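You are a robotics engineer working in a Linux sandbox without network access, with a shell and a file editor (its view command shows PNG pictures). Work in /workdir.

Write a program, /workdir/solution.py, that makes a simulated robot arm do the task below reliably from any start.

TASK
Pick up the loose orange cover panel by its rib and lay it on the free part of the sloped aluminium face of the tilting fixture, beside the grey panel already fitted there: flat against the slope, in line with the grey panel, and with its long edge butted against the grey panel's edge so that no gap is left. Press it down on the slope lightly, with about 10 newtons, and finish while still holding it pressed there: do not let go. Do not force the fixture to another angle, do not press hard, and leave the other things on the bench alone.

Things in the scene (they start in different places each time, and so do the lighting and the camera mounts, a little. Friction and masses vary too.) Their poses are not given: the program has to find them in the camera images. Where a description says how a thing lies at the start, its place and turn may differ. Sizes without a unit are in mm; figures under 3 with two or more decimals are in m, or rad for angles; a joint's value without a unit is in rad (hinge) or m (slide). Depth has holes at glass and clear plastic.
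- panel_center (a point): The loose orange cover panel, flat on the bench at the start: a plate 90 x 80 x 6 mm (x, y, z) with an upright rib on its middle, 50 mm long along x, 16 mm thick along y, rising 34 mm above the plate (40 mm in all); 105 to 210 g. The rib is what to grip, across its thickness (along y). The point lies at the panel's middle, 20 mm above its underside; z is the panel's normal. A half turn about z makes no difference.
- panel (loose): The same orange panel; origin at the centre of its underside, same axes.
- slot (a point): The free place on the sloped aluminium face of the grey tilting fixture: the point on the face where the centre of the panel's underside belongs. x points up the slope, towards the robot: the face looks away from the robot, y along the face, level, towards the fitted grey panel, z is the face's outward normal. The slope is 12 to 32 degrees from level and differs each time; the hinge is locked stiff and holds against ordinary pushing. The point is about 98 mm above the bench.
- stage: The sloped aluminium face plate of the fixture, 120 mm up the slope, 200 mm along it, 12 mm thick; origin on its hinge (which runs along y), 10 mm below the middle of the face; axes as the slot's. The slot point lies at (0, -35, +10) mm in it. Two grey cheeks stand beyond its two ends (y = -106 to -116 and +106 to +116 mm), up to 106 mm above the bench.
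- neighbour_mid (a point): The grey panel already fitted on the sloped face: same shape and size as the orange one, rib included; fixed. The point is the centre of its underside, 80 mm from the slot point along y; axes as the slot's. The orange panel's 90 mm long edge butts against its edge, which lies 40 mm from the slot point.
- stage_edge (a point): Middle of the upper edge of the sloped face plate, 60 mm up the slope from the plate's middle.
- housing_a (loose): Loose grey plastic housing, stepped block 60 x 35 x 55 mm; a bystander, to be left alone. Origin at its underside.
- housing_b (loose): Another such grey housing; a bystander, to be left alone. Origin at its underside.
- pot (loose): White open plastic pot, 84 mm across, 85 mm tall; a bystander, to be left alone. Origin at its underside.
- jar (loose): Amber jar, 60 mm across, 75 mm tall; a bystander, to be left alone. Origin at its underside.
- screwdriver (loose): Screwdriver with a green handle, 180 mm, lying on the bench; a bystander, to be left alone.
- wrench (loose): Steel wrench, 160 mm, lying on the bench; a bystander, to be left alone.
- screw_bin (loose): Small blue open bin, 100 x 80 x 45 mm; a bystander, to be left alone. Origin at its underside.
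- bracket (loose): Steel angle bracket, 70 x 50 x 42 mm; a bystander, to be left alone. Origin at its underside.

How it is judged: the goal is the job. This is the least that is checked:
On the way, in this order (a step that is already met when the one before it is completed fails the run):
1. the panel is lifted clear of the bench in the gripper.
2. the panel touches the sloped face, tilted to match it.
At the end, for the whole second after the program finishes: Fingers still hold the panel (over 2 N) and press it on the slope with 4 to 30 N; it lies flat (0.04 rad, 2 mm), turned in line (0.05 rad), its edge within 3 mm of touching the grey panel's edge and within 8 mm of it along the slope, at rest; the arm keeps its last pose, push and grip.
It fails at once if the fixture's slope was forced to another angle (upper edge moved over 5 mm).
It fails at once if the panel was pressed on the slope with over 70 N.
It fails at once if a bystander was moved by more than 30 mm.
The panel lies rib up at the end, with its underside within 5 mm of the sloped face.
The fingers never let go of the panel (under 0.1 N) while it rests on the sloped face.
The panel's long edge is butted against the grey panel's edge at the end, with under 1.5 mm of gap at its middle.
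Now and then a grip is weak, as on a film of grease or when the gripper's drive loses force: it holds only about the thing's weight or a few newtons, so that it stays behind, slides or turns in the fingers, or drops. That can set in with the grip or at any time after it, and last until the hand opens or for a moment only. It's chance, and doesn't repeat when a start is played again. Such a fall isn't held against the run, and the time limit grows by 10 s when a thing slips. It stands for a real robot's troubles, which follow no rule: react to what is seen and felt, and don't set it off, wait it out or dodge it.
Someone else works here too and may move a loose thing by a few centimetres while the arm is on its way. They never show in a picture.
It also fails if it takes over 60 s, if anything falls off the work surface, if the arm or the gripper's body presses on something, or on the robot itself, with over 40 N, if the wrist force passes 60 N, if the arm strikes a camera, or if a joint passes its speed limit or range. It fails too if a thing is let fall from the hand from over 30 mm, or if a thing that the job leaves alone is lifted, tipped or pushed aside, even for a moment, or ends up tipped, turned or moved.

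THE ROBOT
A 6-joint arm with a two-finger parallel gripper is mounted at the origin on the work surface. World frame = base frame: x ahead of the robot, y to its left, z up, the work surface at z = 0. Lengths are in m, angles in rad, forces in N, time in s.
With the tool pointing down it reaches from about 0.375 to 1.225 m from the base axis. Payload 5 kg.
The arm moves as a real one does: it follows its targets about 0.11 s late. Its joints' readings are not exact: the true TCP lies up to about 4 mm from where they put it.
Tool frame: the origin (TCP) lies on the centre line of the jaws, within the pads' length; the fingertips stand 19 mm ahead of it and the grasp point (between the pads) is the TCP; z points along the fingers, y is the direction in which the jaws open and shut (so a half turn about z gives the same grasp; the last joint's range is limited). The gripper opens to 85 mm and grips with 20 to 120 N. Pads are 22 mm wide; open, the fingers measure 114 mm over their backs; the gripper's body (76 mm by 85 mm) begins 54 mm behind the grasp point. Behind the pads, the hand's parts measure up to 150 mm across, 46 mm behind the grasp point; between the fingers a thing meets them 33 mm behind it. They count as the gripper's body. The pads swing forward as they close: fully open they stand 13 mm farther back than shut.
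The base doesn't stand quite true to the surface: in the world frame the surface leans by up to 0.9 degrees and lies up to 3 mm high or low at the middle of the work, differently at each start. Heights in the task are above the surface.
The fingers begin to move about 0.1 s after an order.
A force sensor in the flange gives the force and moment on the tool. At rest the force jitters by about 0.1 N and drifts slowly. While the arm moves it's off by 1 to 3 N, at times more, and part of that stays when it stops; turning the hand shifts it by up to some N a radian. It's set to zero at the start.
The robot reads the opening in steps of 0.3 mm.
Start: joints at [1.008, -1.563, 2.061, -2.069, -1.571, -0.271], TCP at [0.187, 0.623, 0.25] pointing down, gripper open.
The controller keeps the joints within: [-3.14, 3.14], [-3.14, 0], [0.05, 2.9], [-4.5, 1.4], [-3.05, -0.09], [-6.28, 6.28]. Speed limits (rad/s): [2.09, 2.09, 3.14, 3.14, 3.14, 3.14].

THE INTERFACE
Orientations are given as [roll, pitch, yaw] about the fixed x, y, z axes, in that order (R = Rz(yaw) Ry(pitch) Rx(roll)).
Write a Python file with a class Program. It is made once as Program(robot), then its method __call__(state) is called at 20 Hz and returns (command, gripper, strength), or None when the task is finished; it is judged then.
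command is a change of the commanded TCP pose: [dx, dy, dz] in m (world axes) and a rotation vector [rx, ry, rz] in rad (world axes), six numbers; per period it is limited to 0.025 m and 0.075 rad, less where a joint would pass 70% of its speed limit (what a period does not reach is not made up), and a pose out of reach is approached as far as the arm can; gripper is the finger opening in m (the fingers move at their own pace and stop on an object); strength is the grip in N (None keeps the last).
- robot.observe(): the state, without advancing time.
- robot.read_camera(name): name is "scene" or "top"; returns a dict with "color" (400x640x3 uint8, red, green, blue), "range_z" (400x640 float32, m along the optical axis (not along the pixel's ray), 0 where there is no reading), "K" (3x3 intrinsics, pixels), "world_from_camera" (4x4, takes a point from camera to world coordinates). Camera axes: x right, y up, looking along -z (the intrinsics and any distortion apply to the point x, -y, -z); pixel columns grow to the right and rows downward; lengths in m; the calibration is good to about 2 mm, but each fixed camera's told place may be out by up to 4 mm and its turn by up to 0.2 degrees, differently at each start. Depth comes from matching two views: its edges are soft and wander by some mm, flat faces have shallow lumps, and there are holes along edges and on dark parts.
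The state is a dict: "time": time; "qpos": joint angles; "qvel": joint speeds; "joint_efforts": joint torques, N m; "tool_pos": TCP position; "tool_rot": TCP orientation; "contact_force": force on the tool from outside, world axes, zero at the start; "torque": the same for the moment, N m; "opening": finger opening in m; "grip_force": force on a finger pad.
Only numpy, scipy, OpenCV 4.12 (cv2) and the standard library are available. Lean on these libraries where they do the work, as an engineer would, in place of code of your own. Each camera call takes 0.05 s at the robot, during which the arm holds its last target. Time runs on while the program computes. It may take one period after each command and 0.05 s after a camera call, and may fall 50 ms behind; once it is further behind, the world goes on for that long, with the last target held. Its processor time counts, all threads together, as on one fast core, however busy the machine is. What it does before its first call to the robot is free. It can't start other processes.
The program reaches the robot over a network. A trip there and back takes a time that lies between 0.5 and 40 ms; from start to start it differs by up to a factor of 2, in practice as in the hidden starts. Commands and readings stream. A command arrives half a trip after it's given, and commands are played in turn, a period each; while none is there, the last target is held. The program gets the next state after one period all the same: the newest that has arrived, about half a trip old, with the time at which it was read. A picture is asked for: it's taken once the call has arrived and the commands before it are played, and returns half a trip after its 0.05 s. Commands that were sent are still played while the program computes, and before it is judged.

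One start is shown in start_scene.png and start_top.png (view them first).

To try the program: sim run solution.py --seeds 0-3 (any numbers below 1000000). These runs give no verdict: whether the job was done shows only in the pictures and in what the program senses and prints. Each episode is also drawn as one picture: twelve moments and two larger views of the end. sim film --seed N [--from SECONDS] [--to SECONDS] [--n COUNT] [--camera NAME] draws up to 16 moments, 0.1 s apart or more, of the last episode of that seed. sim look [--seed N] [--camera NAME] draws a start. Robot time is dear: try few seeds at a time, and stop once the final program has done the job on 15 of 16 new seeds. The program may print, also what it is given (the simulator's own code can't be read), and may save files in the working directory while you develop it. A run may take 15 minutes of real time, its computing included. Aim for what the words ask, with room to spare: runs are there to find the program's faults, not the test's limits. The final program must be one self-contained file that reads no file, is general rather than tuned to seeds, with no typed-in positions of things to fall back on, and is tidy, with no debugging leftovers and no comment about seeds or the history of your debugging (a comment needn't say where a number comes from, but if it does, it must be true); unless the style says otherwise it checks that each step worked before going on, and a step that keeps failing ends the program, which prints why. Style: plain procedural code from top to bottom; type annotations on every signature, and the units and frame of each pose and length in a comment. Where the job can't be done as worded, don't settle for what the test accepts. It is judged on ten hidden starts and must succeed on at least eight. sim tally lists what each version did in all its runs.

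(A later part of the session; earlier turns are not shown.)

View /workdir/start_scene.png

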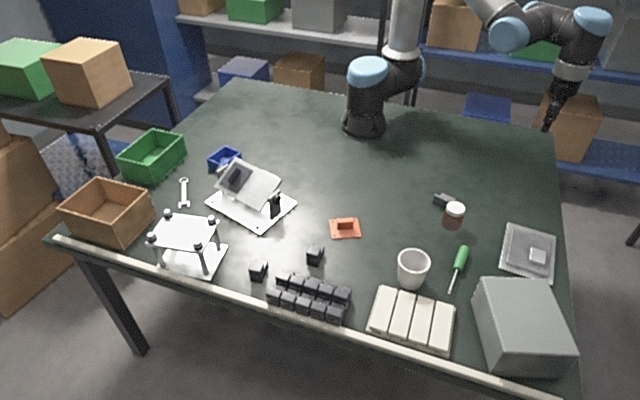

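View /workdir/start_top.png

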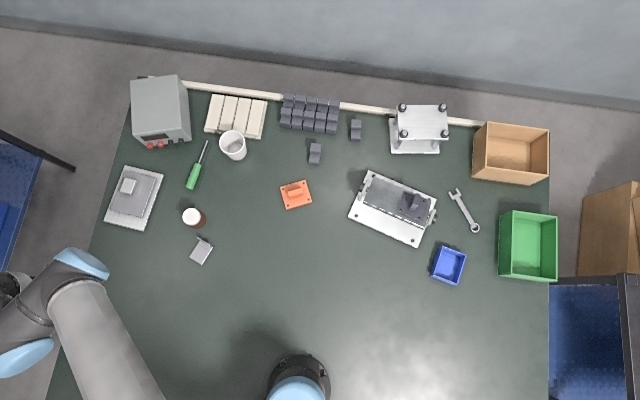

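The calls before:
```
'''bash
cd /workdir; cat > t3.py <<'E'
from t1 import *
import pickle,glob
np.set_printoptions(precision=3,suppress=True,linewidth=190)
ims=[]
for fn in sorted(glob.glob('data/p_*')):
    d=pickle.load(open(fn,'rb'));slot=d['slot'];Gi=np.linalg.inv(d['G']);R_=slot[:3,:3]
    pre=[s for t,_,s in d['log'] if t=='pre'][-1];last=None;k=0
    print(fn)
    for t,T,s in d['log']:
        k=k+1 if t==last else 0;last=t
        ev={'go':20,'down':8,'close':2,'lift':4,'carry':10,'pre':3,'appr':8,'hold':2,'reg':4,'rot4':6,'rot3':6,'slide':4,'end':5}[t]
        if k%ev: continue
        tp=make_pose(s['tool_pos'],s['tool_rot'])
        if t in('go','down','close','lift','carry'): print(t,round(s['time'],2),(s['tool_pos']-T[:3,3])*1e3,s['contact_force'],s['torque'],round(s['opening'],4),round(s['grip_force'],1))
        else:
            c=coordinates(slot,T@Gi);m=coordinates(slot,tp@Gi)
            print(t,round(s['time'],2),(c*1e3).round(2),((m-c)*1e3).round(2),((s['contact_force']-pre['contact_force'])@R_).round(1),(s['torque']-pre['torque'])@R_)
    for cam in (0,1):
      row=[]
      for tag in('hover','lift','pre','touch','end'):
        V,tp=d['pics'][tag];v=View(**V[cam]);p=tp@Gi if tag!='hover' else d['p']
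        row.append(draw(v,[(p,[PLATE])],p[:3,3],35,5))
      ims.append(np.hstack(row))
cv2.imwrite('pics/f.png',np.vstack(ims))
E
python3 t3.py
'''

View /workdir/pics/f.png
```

```text
data/p_1799215466.023.pkl
go 0.61 [-0.36   0.499  0.118] [-0.009  0.071 -0.508] [-0.001 -0.004 -0.005] 0.0854 0.0
go 1.61 [-28.806  40.384   8.746] [-0.066  6.171 -1.899] [ 0.046  0.01  -0.017] 0.05 0.0
go 2.61 [-17.808  24.925   5.352] [2.526 7.89  1.683] [-0.007 -0.076 -0.102] 0.05 0.0
go 3.61 [ 0.156 -0.027 12.245] [ 2.537  8.496 -1.48 ] [ 0.054 -0.031 -0.119] 0.05 0.0
down 4.22 [-0.175 -0.135  0.257] [2.292 7.955 0.321] [ 0.056 -0.038 -0.124] 0.05 0.0
down 4.62 [ 0.193 -0.02   8.637] [2.63  8.514 0.897] [ 0.056 -0.03  -0.122] 0.05 0.0
down 5.02 [ 0.114 -0.022  8.809] [2.168 8.086 1.041] [ 0.062 -0.027 -0.132] 0.05 0.0
down 5.42 [-0.084 -0.009  0.458] [2.585 8.505 0.014] [ 0.066 -0.028 -0.128] 0.05 0.0
close 5.57 [-0.017 -0.004  0.016] [2.464 8.808 1.002] [ 0.058 -0.026 -0.125] 0.05 0.0
close 5.67 [ 0.002 -0.006  0.   ] [1.99  8.393 0.663] [ 0.066 -0.027 -0.125] 0.0487 0.0
close 5.77 [ 0.003 -0.005  0.003] [1.878 8.696 0.382] [ 0.065 -0.032 -0.126] 0.0343 0.0
close 5.87 [0.002 0.    0.002] [2.744 8.75  0.715] [ 0.062 -0.026 -0.126] 0.0193 0.0
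close 5.97 [ 0.253 -0.026  0.194] [2.257 9.238 3.682] [-0.044 -0.085 -0.128] 0.0152 58.0
close 6.07 [ 0.259 -0.029  0.194] [2.361 9.116 3.43 ] [-0.045 -0.054 -0.129] 0.0152 58.0
close 6.17 [ 0.248 -0.025  0.192] [2.31  8.659 3.576] [-0.034 -0.054 -0.12 ] 0.0152 58.0
close 6.27 [ 0.263 -0.025  0.196] [2.263 9.11  3.584] [-0.045 -0.049 -0.13 ] 0.0152 58.0
close 6.37 [ 0.251 -0.029  0.19 ] [2.355 8.638 3.462] [-0.04  -0.06  -0.119] 0.0152 58.0
close 6.47 [ 0.253 -0.026  0.186] [2.477 9.234 3.596] [-0.039 -0.052 -0.12 ] 0.0152 58.0
close 6.57 [ 0.252 -0.027  0.189] [2.585 9.119 3.612] [-0.036 -0.048 -0.122] 0.0152 58.0
close 6.67 [ 0.246 -0.029  0.186] [2.286 8.846 4.141] [-0.048 -0.055 -0.13 ] 0.0152 58.0
lift 6.77 [ 0.238 -0.022 -0.795] [2.491 8.892 3.876] [-0.039 -0.049 -0.126] 0.0152 58.0
lift 6.97 [ -0.512   0.02  -14.294] [ 1.647  9.061 -2.252] [ 0.048 -0.025 -0.133] 0.0152 57.6
lift 7.17 [ -0.204   0.02  -11.901] [ 1.815  9.619 -2.409] [ 0.053 -0.048 -0.13 ] 0.0152 57.6
lift 7.37 [ 0.081  0.015 -0.707] [ 1.844  8.4   -1.391] [ 0.047 -0.03  -0.125] 0.0152 57.6
carry 7.72 [-0.157  0.012 -1.105] [ 2.415  8.558 -2.492] [ 0.053 -0.035 -0.126] 0.0152 57.6
carry 8.22 [ -0.375   0.063 -30.737] [ 1.751  9.019 -2.959] [ 0.052 -0.046 -0.14 ] 0.0152 57.6
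carry 8.72 [-1.534  5.436 -0.556] [ 2.305  9.311 -2.149] [ 0.132 -0.009 -0.124] 0.0152 57.6
carry 9.22 [-9.955 33.49   0.969] [ 3.882 10.548 -1.821] [ 0.087 -0.205 -0.169] 0.0152 57.7
carry 9.72 [-9.45  32.323  1.013] [ 2.649  9.818 -3.747] [-0.049 -0.657 -0.178] 0.0152 57.8
carry 10.22 [-0.621  3.12   0.862] [ 1.677 11.227 -3.336] [-0.075 -0.933 -0.17 ] 0.0152 57.8
carry 10.72 [ 4.023  0.268 11.671] [ 0.675 11.681 -4.397] [ 0.057 -0.868 -0.204] 0.0152 57.8
pre 10.82 [ -0. -10.  12.   0.   0.   0.] [ 0.14 -0.14  3.97 -0.43 -0.74  0.1 ] [ 1.3 -1.  -1.2] [-0.005 -0.003  0.002]
pre 10.97 [ -0. -10.  12.   0.   0.   0.] [ 0.15 -0.13 -0.02 -0.38 -0.64  0.07] [0.5 0.2 0.2] [-0.005 -0.003 -0.002]
pre 11.12 [ -0. -10.  12.   0.   0.   0.] [ 0.06 -0.07 -0.15 -0.19 -0.27  0.03] [ 0.3 -0.1 -0.2] [-0.007 -0.005  0.004]
pre 11.28 [ -0. -10.  12.   0.   0.   0.] [ 0.06 -0.07 -0.16 -0.15 -0.24  0.05] [ 0.6 -0.1 -0.4] [-0.004  0.     0.005]
appr 11.58 [ -0.  -10.   11.8   0.    0.    0. ] [ 0.06 -0.07  0.04 -0.16 -0.23  0.05] [ 0.   0.2 -0. ] [-0.003 -0.005  0.009]
appr 11.98 [ -0.  -10.   10.2   0.    0.    0. ] [ 0.06 -0.06  0.4  -0.15 -0.22  0.04] [ 0.1  0.6 -0.4] [-0.005  0.002  0.01 ]
appr 12.38 [ -0.  -10.    8.6   0.    0.    0. ] [ 0.06 -0.07  0.4  -0.15 -0.22  0.05] [ 0.5  0.5 -0.3] [ 0.    -0.002  0.014]
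appr 12.78 [ -0. -10.   7.   0.   0.   0.] [ 0.05 -0.07  0.41 -0.15 -0.21  0.05] [ 1.1 -0.1  0.1] [ 0.001 -0.013  0.008]
appr 13.18 [ -0.  -10.    5.4   0.    0.    0. ] [ 0.05 -0.07  0.4  -0.15 -0.21  0.03] [ 0.7 -0.   0.1] [-0.    -0.003  0.012]
appr 13.58 [  0.  -10.    3.8   0.    0.    0. ] [ 0.05 -0.06  0.4  -0.14 -0.22  0.04] [ 1.2  0.2 -0.1] [-0.001 -0.001  0.004]
appr 13.98 [  0.  -10.    2.2   0.    0.    0. ] [ 0.06 -0.07  0.4  -0.15 -0.21  0.05] [ 0.6 -0.2  0.1] [-0.007  0.005  0.004]
hold 14.23 [ -0.  -10.    1.4   0.    0.    0. ] [-0.12  0.06  0.53  0.1   0.38 -0.03] [ 1.4 -0.1  4.9] [-0.189 -0.05   0.034]
hold 14.33 [ -0.  -10.    1.4   0.    0.    0. ] [-0.2   0.12  0.43  0.23  0.67 -0.08] [1.7 0.1 6. ] [-0.278 -0.084  0.047]
hold 14.43 [ -0.  -10.    1.4   0.    0.    0. ] [-0.22  0.13  0.42  0.26  0.77 -0.1 ] [ 1.6 -0.3  5.8] [-0.304 -0.091  0.055]
hold 14.53 [ -0.  -10.    1.4   0.    0.    0. ] [-0.22  0.13  0.42  0.26  0.77 -0.08] [ 1.9 -0.2  6.1] [-0.302 -0.098  0.053]
hold 14.63 [ -0.  -10.    1.4   0.    0.    0. ] [-0.22  0.13  0.43  0.28  0.79 -0.08] [1.5 0.3 6. ] [-0.298 -0.099  0.056]
hold 14.73 [ -0.  -10.    1.4   0.    0.    0. ] [-0.23  0.14  0.43  0.27  0.8  -0.1 ] [ 2.  -0.7  6. ] [-0.296 -0.108  0.048]
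reg 14.83 [ -0.   -10.     1.38   0.     0.     0.  ] [-0.23  0.13  0.45  0.26  0.79 -0.08] [ 1.8 -0.4  6.1] [-0.305 -0.099  0.046]
reg 15.03 [ -0.   -10.     1.29   0.     0.     0.  ] [-0.25  0.15  0.51  0.3   0.85 -0.1 ] [ 2.  -0.3  6.8] [-0.306 -0.103  0.046]
reg 15.23 [  0.   -10.     1.21   0.     0.     0.  ] [-0.27  0.17  0.56  0.34  0.94 -0.12] [ 2.3 -0.5  7.5] [-0.353 -0.123  0.054]
reg 15.43 [  0.   -10.     1.15   0.     0.     0.  ] [-0.3   0.18  0.6   0.38  1.03 -0.12] [ 2.  -0.3  8.2] [-0.393 -0.142  0.056]
reg 15.63 [ -0.  -10.    1.1   0.    0.    0. ] [-0.32  0.2   0.64  0.4   1.11 -0.12] [ 1.9 -0.4  8. ] [-0.439 -0.163  0.058]
reg 15.83 [  0.   -10.     1.06   0.     0.     0.  ] [-0.33  0.2   0.67  0.43  1.15 -0.13] [ 2.1 -0.7  8.9] [-0.472 -0.175  0.048]
reg 16.03 [  0.   -10.     1.04   0.     0.     0.  ] [-0.35  0.21  0.7   0.44  1.22 -0.13] [ 2.7 -0.6  8.6] [-0.5   -0.21   0.048]
reg 16.23 [ -0.   -10.     1.01   0.     0.     0.  ] [-0.36  0.23  0.71  0.46  1.25 -0.15] [ 2.3 -0.7  9.2] [-0.518 -0.194  0.048]
rot4 16.49 [ -0. -10.   1.  -0.   1.   0.] [-0.37  0.22  0.72  0.47  0.28 -0.14] [ 2.7 -1.   9.7] [-0.541 -0.219  0.044]
rot4 16.79 [ -0.   -10.     0.98  -0.     7.    -0.  ] [-0.44  0.21  0.74  0.45 -1.34 -0.14] [ 0.2 -0.9  9.1] [-0.557  0.128  0.   ]
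rot4 17.09 [  0.   -10.     0.96  -0.    13.    -0.  ] [-0.47  0.26  0.8   0.53 -1.28 -0.19] [-0.1 -0.6 10.3] [-0.567 -0.083 -0.042]
rot4 17.39 [  0. -10.   1.   0.  19.   0.] [-0.53  0.29  0.91  0.6  -1.09 -0.2 ] [-0.2 -1.2 12.2] [-0.781 -0.27  -0.041]
rot4 17.69 [  0.  -10.    1.1   0.   25.    0. ] [-0.57  0.3   0.99  0.66 -0.93 -0.2 ] [ 0.  -2.3 13.5] [-0.874 -0.404 -0.038]
rot4 17.99 [ -0.   -10.     1.26   0.    29.     0.  ] [-0.6   0.32  1.05  0.72  1.19 -0.19] [ 0.5 -2.3 14.4] [-0.939 -0.474 -0.04 ]
rot4 18.29 [ -0.   -10.     1.39   0.    23.     0.  ] [-0.52  0.25  0.91  0.59  4.42 -0.16] [ 0.2 -1.6 11.8] [-0.805 -0.293 -0.044]
rot4 18.59 [  0.   -10.     1.42  -0.    17.    -0.  ] [-0.44  0.24  0.76  0.5   4.15 -0.17] [-0.4 -0.9  8.8] [-0.472  0.019 -0.038]
rot4 18.89 [  0.   -10.     1.35  -0.    11.     0.  ] [-0.38  0.22  0.65  0.44  3.91 -0.15] [-0.5  0.3  7.2] [-0.249  0.082 -0.028]
rot4 19.19 [  0.   -10.     1.23  -0.     5.     0.  ] [-0.34  0.21  0.59  0.41  3.78 -0.15] [-0.6  0.7  6.4] [-0.136  0.114 -0.024]
rot4 19.49 [ -0.   -10.     1.13   0.    -1.     0.  ] [-0.29  0.23  0.62  0.45  3.76 -0.15] [1.7 0.7 8.2] [-0.231 -0.292  0.043]
rot4 19.79 [  0.   -10.     1.07  -0.    -7.    -0.  ] [-0.37  0.27  0.72  0.54  4.03 -0.19] [2.  0.5 8.5] [-0.245 -0.065  0.052]
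rot4 20.09 [  0.   -10.     1.05  -0.   -13.     0.  ] [-0.47  0.34  0.88  0.69  4.39 -0.25] [ 2.2 -0.  10.5] [-0.319 -0.022  0.05 ]
rot4 20.39 [ -0.   -10.     1.09  -0.   -19.     0.  ] [-0.56  0.39  1.02  0.82  4.66 -0.28] [ 2.5 -0.  12.7] [-0.341 -0.02   0.043]
rot4 20.69 [  0.   -10.     1.19   0.   -25.    -0.  ] [-0.64  0.47  1.13  0.98  4.93 -0.37] [ 2.7  0.8 13.3] [-0.256  0.037  0.026]
rot4 20.99 [ -0.   -10.     1.33  -0.   -29.     0.  ] [-0.68  0.51  1.22  1.05  3.12 -0.39] [ 2.7  0.2 14.3] [-0.335 -0.04   0.042]
rot4 21.29 [  0.   -10.     1.41   0.   -23.    -0.  ] [-0.7   0.5   1.09  0.98 -0.48 -0.43] [-0.8  1.3 10.4] [ 0.081  0.836 -0.043]
rot4 21.59 [ -0.   -10.     1.39  -0.   -17.    -0.  ] [-0.59  0.38  0.92  0.74 -0.88 -0.33] [-0.9  0.8  8.8] [-0.049  0.812 -0.031]
rot4 21.89 [ -0.   -10.     1.32   0.   -11.    -0.  ] [-0.5   0.31  0.79  0.59 -1.17 -0.27] [-0.5  0.7  7.1] [-0.102  0.724 -0.029]
rot4 22.19 [ -0.   -10.     1.21   0.    -5.    -0.  ] [-0.43  0.25  0.7   0.48 -1.38 -0.23] [-0.7  0.2  6.5] [-0.134  0.638 -0.029]
rot3 22.49 [  0.   -10.     1.08   1.     0.     0.  ] [-0.42  0.23  0.67 -0.57 -0.45 -0.2 ] [-0.5  0.2  7.3] [-0.265  0.524 -0.027]
rot3 22.79 [ -0.   -10.     1.03   7.     0.     0.  ] [-0.46  0.24  0.8  -2.27  1.47 -0.2 ] [ 0.5 -0.8 10.4] [-0.679 -0.014 -0.025]
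rot3 23.09 [  0.   -10.     1.08  13.     0.     0.  ] [-0.49  0.28  0.92 -2.16  1.67 -0.2 ] [ 1.9 -1.4 12.2] [-0.81  -0.356  0.009]
rot3 23.39 [  0.   -10.     1.19  19.     0.     0.  ] [-0.52  0.32  0.99 -2.08  1.79 -0.21] [ 2.5 -1.1 13.7] [-0.868 -0.561  0.032]
rot3 23.69 [  0.   -10.     1.33  25.     0.     0.  ] [-0.53  0.34  1.04 -2.03  1.87 -0.22] [ 2.6 -1.5 14.3] [-0.899 -0.68   0.04 ]
rot3 23.99 [ -0.  -10.    1.5  29.    0.    0. ] [-0.56  0.37  1.09  0.04  1.95 -0.23] [ 2.8 -1.6 14.8] [-0.897 -0.737  0.053]
rot3 24.29 [  0.   -10.     1.62  23.     0.     0.  ] [-0.52  0.36  0.95  3.45  1.74 -0.24] [ 1.   0.2 10.9] [-0.434 -0.119  0.058]
rot3 24.59 [ -0.  -10.    1.6  17.    0.    0. ] [-0.47  0.3   0.82  3.36  1.5  -0.22] [-0.4  0.5  7.8] [-0.263  0.232  0.031]
rot3 24.89 [ -0.   -10.     1.51  11.     0.     0.  ] [-0.42  0.27  0.72  3.27  1.33 -0.21] [-0.4  0.5  6.9] [-0.174  0.344 -0.009]
rot3 25.19 [  0.   -10.     1.39   5.     0.     0.  ] [-0.38  0.24  0.64  3.2   1.19 -0.2 ] [-1.1  0.8  6.3] [-0.123  0.348 -0.026]
rot3 25.49 [  0.   -10.     1.25  -1.     0.     0.  ] [-0.34  0.22  0.58  3.15  1.05 -0.17] [-0.6  0.5  5.3] [-0.107  0.356 -0.03 ]
rot3 25.79 [  0.   -10.     1.11  -7.     0.     0.  ] [-0.34  0.18  0.63  3.17  1.11 -0.12] [ 0.4 -1.2  7. ] [-0.23   0.121  0.011]
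rot3 26.09 [  0.   -10.     1.05 -13.     0.     0.  ] [-0.42  0.25  0.78  3.44  1.4  -0.14] [ 1.3 -1.5 10.1] [-0.122 -0.065 -0.002]
rot3 26.39 [ -0.   -10.     1.07 -19.     0.     0.  ] [-0.49  0.33  0.93  3.62  1.67 -0.19] [ 1.9 -1.8 11.5] [-0.131 -0.178 -0.022]
rot3 26.69 [ -0.   -10.     1.15 -25.     0.     0.  ] [-0.56  0.38  1.04  3.73  1.9  -0.21] [ 2.7 -2.1 13.5] [-0.154 -0.238 -0.032]
rot3 26.99 [ -0.   -10.     1.28 -29.     0.     0.  ] [-0.61  0.41  1.12  1.83  2.06 -0.24] [ 2.  -2.6 14.4] [-0.183 -0.261 -0.035]
rot3 27.29 [ -0.   -10.     1.38 -23.     0.     0.  ] [-0.61  0.42  1.02 -1.71  2.   -0.25] [-0.8 -0.5 10. ] [0.249 0.459 0.001]
rot3 27.59 [ -0.   -10.     1.34 -17.     0.     0.  ] [-0.52  0.42  0.87 -1.82  1.65 -0.24] [-0.9  1.2  7.4] [0.592 0.552 0.026]
rot3 27.89 [ -0.   -10.     1.24 -11.     0.     0.  ] [-0.44  0.38  0.78 -1.92  1.42 -0.24] [-0.3  0.9  6.7] [0.591 0.442 0.017]
rot3 28.19 [ -0.   -10.     1.11  -5.     0.     0.  ] [-0.38  0.34  0.69 -2.01  1.22 -0.21] [-0.3  0.8  6.1] [ 0.54   0.37  -0.002]
slide 28.49 [ 0.  -9.8  1.   0.   0.   0. ] [-0.38  0.17  0.73 -1.06  1.24 -0.27] [0.8 2.1 8. ] [ 0.22  -0.028  0.006]
slide 28.69 [-0.   -9.    0.97  0.    0.    0.  ] [-0.39 -0.34  0.73  0.25  1.33 -0.16] [ 0.8 -1.6  9.6] [-0.885 -0.052  0.016]
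slide 28.89 [ 0.   -8.2   0.96  0.    0.    0.  ] [-0.43 -0.4   0.74  0.35  1.39 -0.1 ] [ 0.5 -2.   9.7] [-0.907  0.007  0.015]
slide 29.09 [ 0.   -7.4   0.95  0.    0.    0.  ] [-0.43 -0.39  0.75  0.35  1.42 -0.12] [ 0.2 -2.1  9.6] [-0.918  0.014  0.01 ]
slide 29.29 [-0.   -6.6   0.94  0.    0.    0.  ] [-0.43 -0.4   0.76  0.37  1.41 -0.1 ] [ 0.7 -2.1  9.6] [-0.927  0.008  0.01 ]
slide 29.49 [ 0.   -5.8   0.93  0.    0.    0.  ] [-0.44 -0.39  0.77  0.36  1.46 -0.12] [ 0.4 -2.3  9.8] [-0.941 -0.001  0.011]
slide 29.69 [ 0.   -5.    0.93  0.    0.    0.  ] [-0.44 -0.39  0.77  0.38  1.45 -0.1 ] [ 0.3 -2.5  9.8] [-0.943  0.005  0.01 ]
slide 29.89 [ 0.   -4.2   0.93  0.    0.    0.  ] [-0.45 -0.38  0.78  0.38  1.47 -0.12] [ 0.5 -2.1 10.3] [-0.941  0.012  0.007]
slide 30.09 [-0.   -3.4   0.93  0.    0.    0.  ] [-0.45 -0.4   0.77  0.38  1.46 -0.09] [ 0.8 -2.4 10. ] [-0.942  0.006  0.015]
slide 30.29 [ 0.   -2.6   0.93  0.    0.    0.  ] [-0.45 -0.38  0.78  0.39  1.48 -0.12] [ 0.7 -2.1 10.4] [-0.948  0.009 -0.001]
slide 30.49 [ 0.   -1.8   0.93  0.    0.    0.  ] [-0.45 -0.39  0.78  0.4   1.47 -0.1 ] [ 0.1 -2.6  9.5] [-0.949  0.004  0.005]
slide 30.69 [ 0.   -1.    0.93  0.    0.    0.  ] [-0.45 -0.39  0.78  0.39  1.48 -0.1 ] [ 0.6 -2.8 10.1] [-0.953  0.01   0.   ]
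slide 30.89 [ 0.   -0.2   0.94  0.    0.    0.  ] [-0.45 -0.38  0.79  0.4   1.49 -0.12] [ 0.6 -2.9 10.5] [-0.959  0.009  0.006]
slide 31.09 [0.   0.6  0.97 0.   0.   0.  ] [-0.44 -0.74  0.74 -0.19  1.47  0.21] [  1.9 -10.8  14.2] [-3.056 -0.367  0.201]
end 31.24 [-0.    1.    1.05  0.    0.    0.  ] [-0.42 -0.99  0.65 -0.82  1.43  0.6 ] [  2.9 -17.7  16.6] [-4.922 -0.576  0.287]
end 31.49 [0.   1.   1.24 0.   0.   0.  ] [-0.39 -0.94  0.49 -1.22  1.31  0.85] [  1.7 -19.2  14.4] [-5.274 -0.141  0.305]
end 31.74 [-0.    1.    1.35  0.    0.    0.  ] [-0.38 -0.97  0.4  -1.29  1.17  0.88] [ -0.2 -18.2  12.7] [-5.085  0.247  0.311]
end 31.99 [0.   1.   1.41 0.   0.   0.  ] [-0.38 -0.98  0.37 -1.33  1.15  0.88] [ -0.7 -18.2  11.3] [-4.998  0.479  0.31 ]
data/p_1799215483.381.pkl
go 0.56 [-0.397  0.578  0.126] [-0.441 -0.044  0.139] [ 0.006  0.007 -0.002] 0.0854 0.0
go 1.56 [-27.256  39.375   8.389] [-8.257  0.791  0.406] [0.014 0.254 0.003] 0.05 0.0
go 2.56 [-5.368  7.698  1.654] [-12.087  -7.785   0.452] [-0.332  0.358 -0.055] 0.05 0.0
go 3.72 [0.339 0.099 0.   ] [-12.799  -7.663   0.061] [-0.272  0.418 -0.056] 0.05 0.0
down 3.77 [0.242 0.05  0.253] [-12.533  -8.145   0.321] [-0.284  0.431 -0.054] 0.05 0.0
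down 4.17 [ 0.081 -0.05   8.106] [-12.766  -9.005   0.388] [-0.276  0.424 -0.057] 0.05 0.0
down 4.57 [ 0.025 -0.074  8.237] [-11.894  -8.041  -0.311] [-0.281  0.418 -0.053] 0.05 0.0
down 4.97 [-0.074 -0.01   0.402] [-12.324  -8.093   0.159] [-0.283  0.43  -0.054] 0.05 0.0
close 5.12 [-0.019  0.     0.011] [-12.68   -8.217   0.177] [-0.29   0.425 -0.053] 0.05 0.0
close 5.22 [-0.015  0.004 -0.007] [-12.53   -8.353   0.243] [-0.287  0.426 -0.056] 0.0476 0.0
close 5.32 [0.007 0.002 0.008] [-12.85   -8.348   0.121] [-0.282  0.42  -0.057] 0.0329 0.0
close 5.42 [0.001 0.004 0.005] [-12.554  -8.125  -0.129] [-0.297  0.432 -0.053] 0.018 0.0
close 5.52 [0.277 0.034 0.208] [-12.629  -8.296   3.401] [-0.238  0.385 -0.056] 0.0147 59.5
close 5.62 [0.265 0.031 0.198] [-12.481  -8.012   3.875] [-0.243  0.389 -0.054] 0.0147 59.5
close 5.72 [0.202 0.021 0.154] [-12.45   -8.165  -1.371] [-0.28   0.44  -0.055] 0.0155 23.8
close 5.82 [0.056 0.012 0.044] [-11.956  -7.871   0.879] [-0.291  0.403 -0.059] 0.0158 9.0
close 5.92 [0.058 0.003 0.047] [-12.06   -7.985   0.839] [-0.291  0.409 -0.053] 0.0158 8.7
close 6.02 [0.063 0.009 0.049] [-12.446  -7.883   0.834] [-0.294  0.413 -0.059] 0.0158 8.7
close 6.12 [0.057 0.008 0.047] [-12.317  -8.173   0.742] [-0.288  0.411 -0.057] 0.0158 8.7
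close 6.22 [0.054 0.005 0.043] [-12.533  -8.155   0.87 ] [-0.29   0.403 -0.047] 0.0158 8.7
lift 6.32 [ 0.054  0.027 -0.93 ] [-12.145  -8.283   0.6  ] [-0.281  0.389 -0.053] 0.0158 8.7
lift 6.52 [ -0.253   0.063 -13.553] [-13.571  -9.163  -2.436] [-0.316  0.433 -0.051] 0.0158 6.9
lift 6.72 [  0.062   0.115 -10.908] [-11.953  -8.939   0.459] [-0.279  0.425 -0.059] 0.003 0.0
lift 6.92 [ 0.215  0.044 -0.487] [-12.998  -8.131   0.014] [-0.28   0.429 -0.055] 0.0 0.0
carry 7.28 [-0.     0.016 -0.979] [-12.435  -7.955  -0.853] [-0.267  0.419 -0.051] 0.0 0.0
carry 7.78 [  0.111   0.305 -28.757] [-12.759  -7.67   -0.81 ] [-0.274  0.413 -0.057] 0.0 0.0
carry 8.28 [-1.272  4.169 -0.265] [-12.486  -7.615  -0.297] [-0.227  0.46  -0.05 ] 0.0 0.0
carry 8.78 [-9.602 27.079  1.347] [-10.139  -7.373   0.565] [-0.256  0.316 -0.032] 0.0 0.0
carry 9.28 [-12.308  35.312   1.871] [-12.088  -7.298   3.277] [-0.438 -0.028  0.033] 0.0 0.0
carry 9.78 [-8.29  23.693  1.259] [-11.646  -7.186   4.112] [-0.618 -0.364  0.125] 0.0 0.0
carry 10.28 [1.348 0.096 3.25 ] [-11.572  -8.147   5.337] [-0.672 -0.491  0.156] 0.0 0.0
carry 10.78 [ 3.126 -1.425  6.432] [-12.492  -8.096   5.133] [-0.621 -0.464  0.142] 0.0 0.0
pre 10.82 [  0. -10.  12.  -0.   0.  -0.] [ 0.1  -0.03  3.64 -0.04 -0.57 -0.  ] [ 0.   0.8 -0.4] [ 0.001 -0.004 -0.006]
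pre 10.97 [  0. -10.  12.  -0.   0.  -0.] [ 0.09 -0.02  0.14 -0.03 -0.38  0.01] [0.  0.  0.4] [-0.004 -0.004 -0.005]
pre 11.12 [  0. -10.  12.  -0.   0.  -0.] [ 0.01 -0.01  0.    0.   -0.05 -0.  ] [ 0.  -0.3  0.2] [ 0.001 -0.005 -0.005]
pre 11.28 [  0. -10.  12.  -0.   0.  -0.] [ 0.01 -0.   -0.    0.   -0.02 -0.01] [ 0.5 -0.3 -0. ] [-0.002 -0.007 -0.002]
appr 11.58 [  0.  -10.   11.8  -0.    0.   -0. ] [ 0.   -0.    0.21  0.01 -0.01 -0.01] [ 0.  -0.2  0.2] [ 0.005 -0.006 -0.004]
appr 11.98 [  0.  -10.   10.2  -0.    0.   -0. ] [-0.    0.    0.52 -0.   -0.01 -0.01] [-0.2 -0.5  0.6] [-0.     0.002 -0.005]
appr 12.38 [ -0.  -10.    8.6  -0.    0.   -0. ] [ 0.01 -0.01  0.52  0.   -0.02 -0.  ] [ 0.6 -0.8  0.3] [ 0.005 -0.014 -0.004]
appr 12.78 [  0. -10.   7.  -0.   0.  -0.] [ 0.   -0.    0.53  0.01  0.   -0.  ] [ 0.5 -0.5  0.6] [-0.007 -0.002 -0.004]
appr 13.18 [  0.  -10.    5.4  -0.    0.   -0. ] [ 0.01 -0.    0.52  0.   -0.02 -0.01] [ 0.4 -0.6  0.5] [ 0.002 -0.009 -0.004]
appr 13.58 [  0.  -10.    3.8  -0.    0.   -0. ] [ 0.01  0.    0.52 -0.   -0.01 -0.02] [ 0.6 -0.4  0.5] [ 0.007 -0.011 -0.006]
appr 13.98 [  0.  -10.    2.2  -0.    0.   -0. ] [ 0.01 -0.01  0.52  0.   -0.02 -0.  ] [ 0.8 -0.3  0.8] [ 0.004 -0.021 -0.01 ]
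appr 14.38 [  0.  -10.    0.6  -0.    0.   -0. ] [ 0.   -0.01  0.52 -0.01 -0.01 -0.  ] [ 0.3 -0.   0.3] [ 0.005 -0.016 -0.013]
appr 14.78 [  0. -10.  -1.  -0.   0.  -0.] [ 0.01 -0.    0.51  0.   -0.03 -0.01] [ 0.6 -0.3  0.5] [-0.002 -0.007 -0.009]
appr 15.18 [  0.  -10.   -2.6  -0.    0.   -0. ] [ 0.01 -0.01  0.52 -0.   -0.01 -0.01] [ 0.7 -0.4  0.4] [ 0.008 -0.01  -0.008]
appr 15.58 [  0.  -10.   -4.2  -0.    0.   -0. ] [ 0.   -0.01  0.52  0.    0.   -0.01] [0.1 0.  0.5] [ 0.01  -0.01  -0.006]
appr 15.98 [  0.  -10.   -5.8  -0.    0.   -0. ] [ 0.01 -0.01  0.52 -0.   -0.01 -0.  ] [ 0.2 -0.8  0.3] [ 0.002 -0.007 -0.008]
appr 16.38 [ -0.  -10.   -7.4  -0.    0.   -0. ] [ 0.01 -0.01  0.52  0.   -0.   -0.  ] [ 0.8 -0.1  0.5] [ 0.001 -0.024 -0.003]
appr 16.78 [  0. -10.  -9.  -0.   0.  -0.] [ 0.01 -0.    0.52 -0.01 -0.   -0.01] [ 0.4 -0.3  0.3] [-0.005 -0.001 -0.002]
appr 17.18 [ -0.  -10.  -10.6  -0.    0.   -0. ] [ 0.01 -0.    0.52 -0.01 -0.02 -0.01] [ 0.5 -0.2  0.4] [ 0.005 -0.008 -0.004]
hold 17.58 [  0. -10. -12.  -0.   0.  -0.] [ 0.01 -0.    0.32  0.   -0.   -0.01] [0.3 0.  0.2] [ 0.013 -0.003 -0.002]
hold 17.68 [  0. -10. -12.  -0.   0.  -0.] [ 0.02 -0.01  0.06 -0.   -0.03 -0.01] [ 0.6  0.  -0.1] [ 0.019 -0.002 -0.002]
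hold 17.78 [  0. -10. -12.  -0.   0.  -0.] [ 0.01 -0.01  0.01 -0.   -0.01 -0.01] [0.2 0.1 0.1] [ 0.016 -0.01  -0.004]
hold 17.88 [  0. -10. -12.  -0.   0.  -0.] [ 0.01 -0.01  0.    0.01 -0.01 -0.01] [0.4 0.1 0. ] [ 0.01  -0.011 -0.   ]
hold 17.98 [  0. -10. -12.  -0.   0.  -0.] [ 0.01 -0.01  0.   -0.01 -0.01 -0.01] [ 0.2 -0.  -0.1] [ 0.008 -0.013 -0.001]
hold 18.08 [  0. -10. -12.  -0.   0.  -0.] [ 0.01 -0.01  0.01  0.01  0.   -0.  ] [-0.1  0.1 -0.2] [ 0.01  -0.004 -0.009]
reg 18.18 [  0.   -10.   -12.06  -0.     0.    -0.  ] [ 0.01 -0.    0.06  0.01 -0.   -0.01] [0.  0.1 0.1] [ 0.011 -0.004 -0.006]
reg 18.38 [  0.   -10.   -12.29  -0.     0.    -0.  ] [ 0.   -0.    0.16 -0.01 -0.01 -0.02] [ 0.1 -0.6  0.2] [ 0.011 -0.004 -0.   ]
reg 18.58 [ -0.   -10.   -12.53  -0.     0.    -0.  ] [ 0.01 -0.01  0.16 -0.01 -0.01 -0.  ] [0.2 0.2 0.4] [ 0.013 -0.005 -0.007]
reg 18.78 [  0.   -10.   -12.76  -0.     0.    -0.  ] [ 0.01 -0.01  0.16 -0.01 -0.   -0.  ] [ 0.4 -0.3  0.3] [ 0.01  -0.005 -0.008]
reg 18.98 [  0. -10. -13.  -0.   0.  -0.] [ 0.01 -0.01  0.15 -0.01 -0.01  0.  ] [-0.1  0.   0.2] [ 0.018 -0.002 -0.002]
reg 19.18 [  0.   -10.   -13.23  -0.     0.    -0.  ] [ 0.01 -0.    0.15  0.   -0.02 -0.01] [0.4 0.3 0.6] [ 0.017 -0.004  0.004]
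reg 19.38 [  0.   -10.   -13.47  -0.     0.    -0.  ] [ 0.02 -0.01  0.15 -0.   -0.02  0.  ] [ 0.5 -0.3  0.3] [ 0.014 -0.002 -0.007]
reg 19.58 [  0.  -10.  -13.7  -0.    0.   -0. ] [ 0.01 -0.01  0.16 -0.01  0.   -0.  ] [-0.  -0.3  0.3] [ 0.002 -0.006  0.001]
rot4 19.85 [ -0.   -10.   -13.82  -0.     1.    -0.  ] [ 0.01 -0.    0.07  0.   -1.   -0.02] [ 0.3 -0.2  0.3] [ 0.003 -0.003 -0.   ]
rot4 20.15 [  0.   -10.   -14.17  -0.     7.    -0.  ] [ 0.01 -0.    0.15  0.   -2.6  -0.01] [-0.  -0.2  0.9] [-0.001 -0.013 -0.012]
rot4 20.45 [ -0.   -10.   -14.51  -0.    13.    -0.  ] [ 0.01 -0.    0.15  0.   -2.59 -0.02] [ 0.2 -0.4  0.5] [-0.001 -0.014 -0.011]
rot4 20.75 [  0.   -10.   -14.85  -0.    19.    -0.  ] [ 0.01 -0.01  0.15 -0.01 -2.61 -0.01] [-0.  -0.4  0.4] [ 0.001 -0.033 -0.017]
rot4 21.05 [  0.  -10.  -15.2  -0.   25.   -0. ] [ 0.   -0.01  0.17  0.01 -2.57 -0.01] [ 0.3 -0.3  0.3] [ 0.002 -0.049 -0.011]
rot4 21.35 [  0.   -10.   -15.55  -0.    29.    -0.  ] [ 0.   -0.    0.15 -0.01 -0.6  -0.02] [ 0.3 -0.2  0.2] [-0.001 -0.061 -0.019]
rot4 21.65 [ -0.  -10.  -15.9  -0.   23.   -0. ] [ 0.02 -0.03  0.16  0.03  2.56  0.03] [ 0.4 -1.   0.1] [-0.013 -0.047 -0.014]
rot4 21.95 [ -0.   -10.   -16.25  -0.    17.    -0.  ] [ 0.01 -0.    0.15  0.    2.56 -0.01] [ 0.4 -0.4  0.2] [-0.011 -0.046 -0.018]
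rot4 22.25 [  0.  -10.  -16.6  -0.   11.   -0. ] [ 0.01 -0.01  0.15  0.    2.58 -0.01] [ 0.4 -0.2  0. ] [-0.01  -0.039 -0.011]
rot4 22.55 [  0.   -10.   -16.96  -0.     5.    -0.  ] [ 0.01 -0.01  0.16  0.    2.58 -0.01] [ 0.2 -0.3 -0.1] [-0.003 -0.03  -0.009]
rot4 22.85 [  0.   -10.   -17.31  -0.    -1.     0.  ] [ 0.01 -0.01  0.16 -0.01  2.57 -0.01] [ 0.1 -0.9  0.3] [-0.009 -0.017 -0.005]
rot4 23.15 [ -0.   -10.   -17.65  -0.    -7.    -0.  ] [ 0.01 -0.01  0.16  0.01  2.59  0.01] [ 0.3 -0.5  0.4] [ 0.003 -0.004 -0.003]
rot4 23.45 [  0.   -10.   -17.99  -0.   -13.    -0.  ] [ 0.01 -0.01  0.16 -0.    2.58 -0.02] [ 0.6 -0.3  0.5] [-0.001  0.004 -0.009]
rot4 23.75 [ -0.   -10.   -18.33  -0.   -19.    -0.  ] [ 0.01 -0.01  0.15 -0.01  2.58 -0.  ] [ 0.9 -0.2  0.3] [ 0.014  0.019 -0.002]
rot4 24.05 [  0.   -10.   -18.67  -0.   -25.    -0.  ] [ 0.01 -0.01  0.16 -0.    2.58  0.  ] [ 0.2 -0.5  0.2] [0.002 0.038 0.003]
rot4 24.35 [  0. -10. -19.  -0. -29.  -0.] [ 0.01 -0.01  0.15  0.01  0.58 -0.01] [ 0.1 -0.4  0.8] [0.007 0.05  0.002]
rot4 24.65 [ -0.   -10.   -19.34  -0.   -23.     0.  ] [ 0.    0.02  0.15 -0.05 -2.57 -0.04] [ 0.9 -0.2  0.8] [ 0.008  0.034 -0.   ]
rot4 24.95 [ -0.   -10.   -19.65  -0.   -17.    -0.  ] [-0.05  0.02  0.28  0.03 -2.33 -0.03] [ 0.6 -0.2  2.6] [ 0.016 -0.112 -0.002]
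rot4 25.25 [ -0.   -10.   -19.89  -0.   -11.    -0.  ] [-0.13  0.02  0.43  0.05 -2.02 -0.03] [ 1.  -0.1  4.5] [-0.032 -0.243 -0.001]
rot4 25.55 [ -0.   -10.   -20.07  -0.    -5.    -0.  ] [-0.2   0.03  0.55  0.06 -1.76 -0.04] [ 1.4 -0.2  5.9] [-0.075 -0.323 -0.006]
rot3 25.85 [ -0.  -10.  -20.2   1.    0.    0. ] [-0.26  0.03  0.64 -0.95 -0.52 -0.05] [ 1.4 -0.6  7. ] [-0.125 -0.294 -0.005]
rot3 26.15 [  0.   -10.   -20.29   7.     0.    -0.  ] [-0.27  0.03  0.71 -2.5   1.16 -0.04] [ 2.2 -0.4  8.2] [-0.111 -0.572 -0.006]
rot3 26.45 [  0.   -10.   -20.34  13.     0.    -0.  ] [-0.28  0.07  0.75 -2.46  1.22 -0.07] [2.9 0.3 8.7] [ 0.086 -0.754  0.004]
rot3 26.75 [ -0.   -10.   -20.38  19.     0.     0.  ] [-0.28  0.1   0.78 -2.38  1.25 -0.08] [3.2 1.  9.2] [ 0.249 -0.854 -0.006]
rot3 27.05 [  0.   -10.   -20.41  25.     0.    -0.  ] [-0.29  0.14  0.81 -2.31  1.3  -0.1 ] [3.8 1.7 9.6] [ 0.422 -0.954 -0.004]
rot3 27.35 [  0.   -10.   -20.42  29.     0.     0.  ] [-0.3   0.18  0.83 -0.25  1.32 -0.13] [3.3 2.1 9.7] [ 0.591 -1.009 -0.006]
rot3 27.65 [  0.   -10.   -20.43  23.     0.     0.  ] [-0.31  0.18  0.84  2.92  1.35 -0.13] [3.4 1.9 9.8] [ 0.577 -0.942  0.002]
rot3 27.95 [ -0.   -10.   -20.44  17.     0.    -0.  ] [-0.31  0.14  0.84  2.86  1.35 -0.09] [ 3.4  1.3 10.1] [ 0.351 -0.922 -0.004]
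rot3 28.25 [  0.   -10.   -20.45  11.     0.    -0.  ] [-0.32  0.11  0.84  2.78  1.37 -0.09] [3.2 0.4 9.4] [ 0.112 -0.9   -0.003]
rot3 28.55 [ -0.   -10.   -20.46   5.     0.    -0.  ] [-0.32  0.06  0.84  2.69  1.39 -0.07] [ 3.  -0.8  9.7] [-0.122 -0.89   0.001]
rot3 28.85 [  0.   -10.   -20.46  -1.     0.     0.  ] [-0.32  0.01  0.84  2.62  1.41 -0.04] [ 2.9 -1.8 10. ] [-0.362 -0.864 -0.   ]
rot3 29.15 [ -0.   -10.   -20.45  -7.     0.    -0.  ] [-0.32 -0.04  0.84  2.55  1.42 -0.01] [ 2.8 -2.3 10.2] [-0.561 -0.835  0.001]
rot3 29.45 [  0.   -10.   -20.44 -13.     0.    -0.  ] [-0.33 -0.08  0.86  2.46  1.49  0.02] [ 3.2 -3.3  9.9] [-0.786 -0.778 -0.003]
rot3 29.75 [  0.   -10.   -20.45 -19.     0.     0.  ] [-0.35 -0.12  0.87  2.4   1.52  0.04] [ 2.6 -4.4 10.2] [-0.987 -0.717 -0.01 ]
rot3 30.05 [  0.   -10.   -20.44 -25.     0.     0.  ] [-0.35 -0.15  0.89  2.32  1.55  0.04] [ 2.7 -5.2 10.3] [-1.173 -0.729 -0.015]
rot3 30.35 [  0.   -10.   -20.42 -29.     0.    -0.  ] [-0.36 -0.19  0.9   0.28  1.6   0.06] [ 2.4 -5.6 10.4] [-1.373 -0.73  -0.013]
rot3 30.65 [ -0.  -10.  -20.4 -23.    0.   -0. ] [-0.34 -0.2   0.86 -2.9   1.54  0.07] [ 2.5 -5.6 10.3] [-1.353 -0.704 -0.018]
rot3 30.95 [ -0.  -10.  -20.4 -17.    0.   -0. ] [-0.33 -0.16  0.85 -2.84  1.49  0.06] [ 2.9 -4.3 10.3] [-1.119 -0.654 -0.023]
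rot3 31.25 [  0.  -10.  -20.4 -11.    0.   -0. ] [-0.32 -0.12  0.81 -2.78  1.42  0.03] [ 1.8 -3.8  9.2] [-0.879 -0.608 -0.01 ]
rot3 31.55 [  0.   -10.   -20.42  -5.     0.    -0.  ] [-0.33 -0.07  0.82 -2.69  1.42 -0.  ] [ 2.4 -2.7  9.8] [-0.646 -0.623 -0.011]
slide 31.85 [ -0.    -9.8  -20.44  -0.     0.    -0.  ] [-0.33 -0.23  0.82 -1.6   1.41 -0.01] [ 2.9 -2.4  9.5] [-0.411 -0.657 -0.013]
slide 32.05 [  0.    -9.   -20.45  -0.     0.    -0.  ] [-0.36 -0.72  0.84 -0.55  1.51  0.06] [ 1.8 -7.1  9.9] [-1.989 -0.463 -0.012]
slide 32.25 [  0.    -8.2  -20.45  -0.     0.    -0.  ] [-0.38 -0.91  0.85 -0.69  1.65  0.18] [ 0.4 -8.7  9.4] [-2.344 -0.143 -0.018]
slide 32.45 [  0.    -7.4  -20.47  -0.     0.    -0.  ] [-0.41 -0.91  0.86 -0.7   1.69  0.18] [ 0.2 -8.7  9.2] [-2.37  -0.075 -0.012]
slide 32.65 [  0.    -6.6  -20.48  -0.     0.    -0.  ] [-0.42 -0.91  0.88 -0.7   1.72  0.17] [ 0.2 -8.5  9.9] [-2.401 -0.056 -0.009]
slide 32.85 [  0.    -5.8  -20.48  -0.     0.    -0.  ] [-0.43 -0.92  0.89 -0.7   1.75  0.18] [ 0.9 -8.3  9.6] [-2.421 -0.062 -0.02 ]
slide 33.05 [  0.    -5.   -20.49  -0.     0.    -0.  ] [-0.43 -0.91  0.88 -0.72  1.75  0.17] [ 0.8 -9.2 10.1] [-2.453 -0.06  -0.019]
slide 33.25 [ -0.    -4.2  -20.48  -0.     0.    -0.  ] [-0.43 -0.92  0.89 -0.71  1.78  0.18] [ 0.5 -9.4 10.1] [-2.459 -0.048 -0.011]
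slide 33.45 [  0.    -3.4  -20.48  -0.     0.    -0.  ] [-0.44 -0.92  0.89 -0.71  1.78  0.19] [ 0.8 -9.6  9.9] [-2.477 -0.045 -0.014]
slide 33.65 [  0.    -2.6  -20.48  -0.     0.    -0.  ] [-0.44 -0.92  0.91 -0.71  1.8   0.19] [ 0.4 -9.6 10. ] [-2.49  -0.039 -0.01 ]
slide 33.85 [ -0.    -1.8  -20.48  -0.     0.    -0.  ] [-0.44 -0.93  0.91 -0.71  1.81  0.19] [ 0.3 -9.1 10. ] [-2.5   -0.038 -0.011]
slide 34.05 [  0.    -1.   -20.48  -0.     0.    -0.  ] [-0.44 -0.92  0.9  -0.72  1.79  0.19] [ 0.5 -9.2 10. ] [-2.497 -0.028 -0.014]
slide 34.25 [ -0.    -0.2  -20.48  -0.     0.    -0.  ] [-0.44 -0.92  0.91 -0.72  1.8   0.19] [ 0.5 -8.9 10.1] [-2.506 -0.023 -0.016]
slide 34.45 [  0.     0.6  -20.48  -0.     0.    -0.  ] [-0.44 -0.92  0.92 -0.71  1.83  0.18] [ 0.3 -9.1 10. ] [-2.516 -0.031 -0.008]
slide 34.65 [  0.     1.4  -20.47  -0.     0.    -0.  ] [-0.44 -0.93  0.91 -0.71  1.82  0.19] [ 0.4 -9.4 10.5] [-2.528 -0.031 -0.016]
slide 34.85 [ -0.     2.2  -20.47  -0.     0.    -0.  ] [-0.45 -0.92  0.91 -0.71  1.82  0.17] [ 0.2 -9.7 10. ] [-2.512 -0.026 -0.018]
slide 35.05 [ -0.     3.   -20.47  -0.     0.    -0.  ] [-0.45 -0.92  0.91 -0.7   1.82  0.19] [ 0.1 -9.4  9.9] [-2.529 -0.03  -0.008]
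slide 35.25 [ -0.     3.8  -20.47  -0.     0.    -0.  ] [-0.45 -0.92  0.91 -0.72  1.81  0.18] [ 0.8 -9.3 10.5] [-2.54  -0.03  -0.004]
slide 35.45 [  0.     4.6  -20.46  -0.     0.    -0.  ] [-0.44 -0.92  0.92 -0.72  1.84  0.17] [ 0.5 -9.3 10. ] [-2.543 -0.025 -0.01 ]
slide 35.65 [  0.     5.4  -20.46  -0.     0.    -0.  ] [-0.44 -0.92  0.92 -0.72  1.83  0.17] [ 0.3 -9.3 10. ] [-2.549 -0.019 -0.012]
slide 35.85 [  0.     6.2  -20.46  -0.     0.    -0.  ] [-0.45 -0.92  0.92 -0.71  1.84  0.18] [ 0.4 -9.3 10. ] [-2.549 -0.042 -0.014]
slide 36.05 [  0.     7.   -20.45  -0.     0.    -0.  ] [-0.45 -0.92  0.92 -0.71  1.83  0.18] [ 0.3 -9.3 10.4] [-2.554 -0.031 -0.014]
slide 36.25 [  0.     7.8  -20.44  -0.     0.    -0.  ] [-0.45 -0.92  0.91 -0.71  1.83  0.19] [ 0.2 -9.6 10.4] [-2.553 -0.02  -0.013]
end 36.4 [  0.     8.2  -20.44  -0.     0.    -0.  ] [-0.45 -0.72  0.92 -0.71  1.83  0.16] [ 0.1 -9.7  9.9] [-2.541 -0.019 -0.017]
end 36.65 [ -0.     8.2  -20.43  -0.     0.    -0.  ] [-0.45 -0.4   0.92 -0.71  1.83  0.17] [ 0.3 -9.6  9.8] [-2.567 -0.007 -0.015]
end 36.9 [  0.     8.2  -20.43  -0.     0.    -0.  ] [-0.45 -0.41  0.92 -0.71  1.83  0.17] [ 0.4 -9.4 10.1] [-2.564 -0.008 -0.014]
end 37.15 [ -0.     8.2  -20.42  -0.     0.    -0.  ] [-0.44 -0.41  0.9  -0.71  1.81  0.17] [ 0.4 -9.4 10.1] [-2.565  0.004 -0.014]
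```

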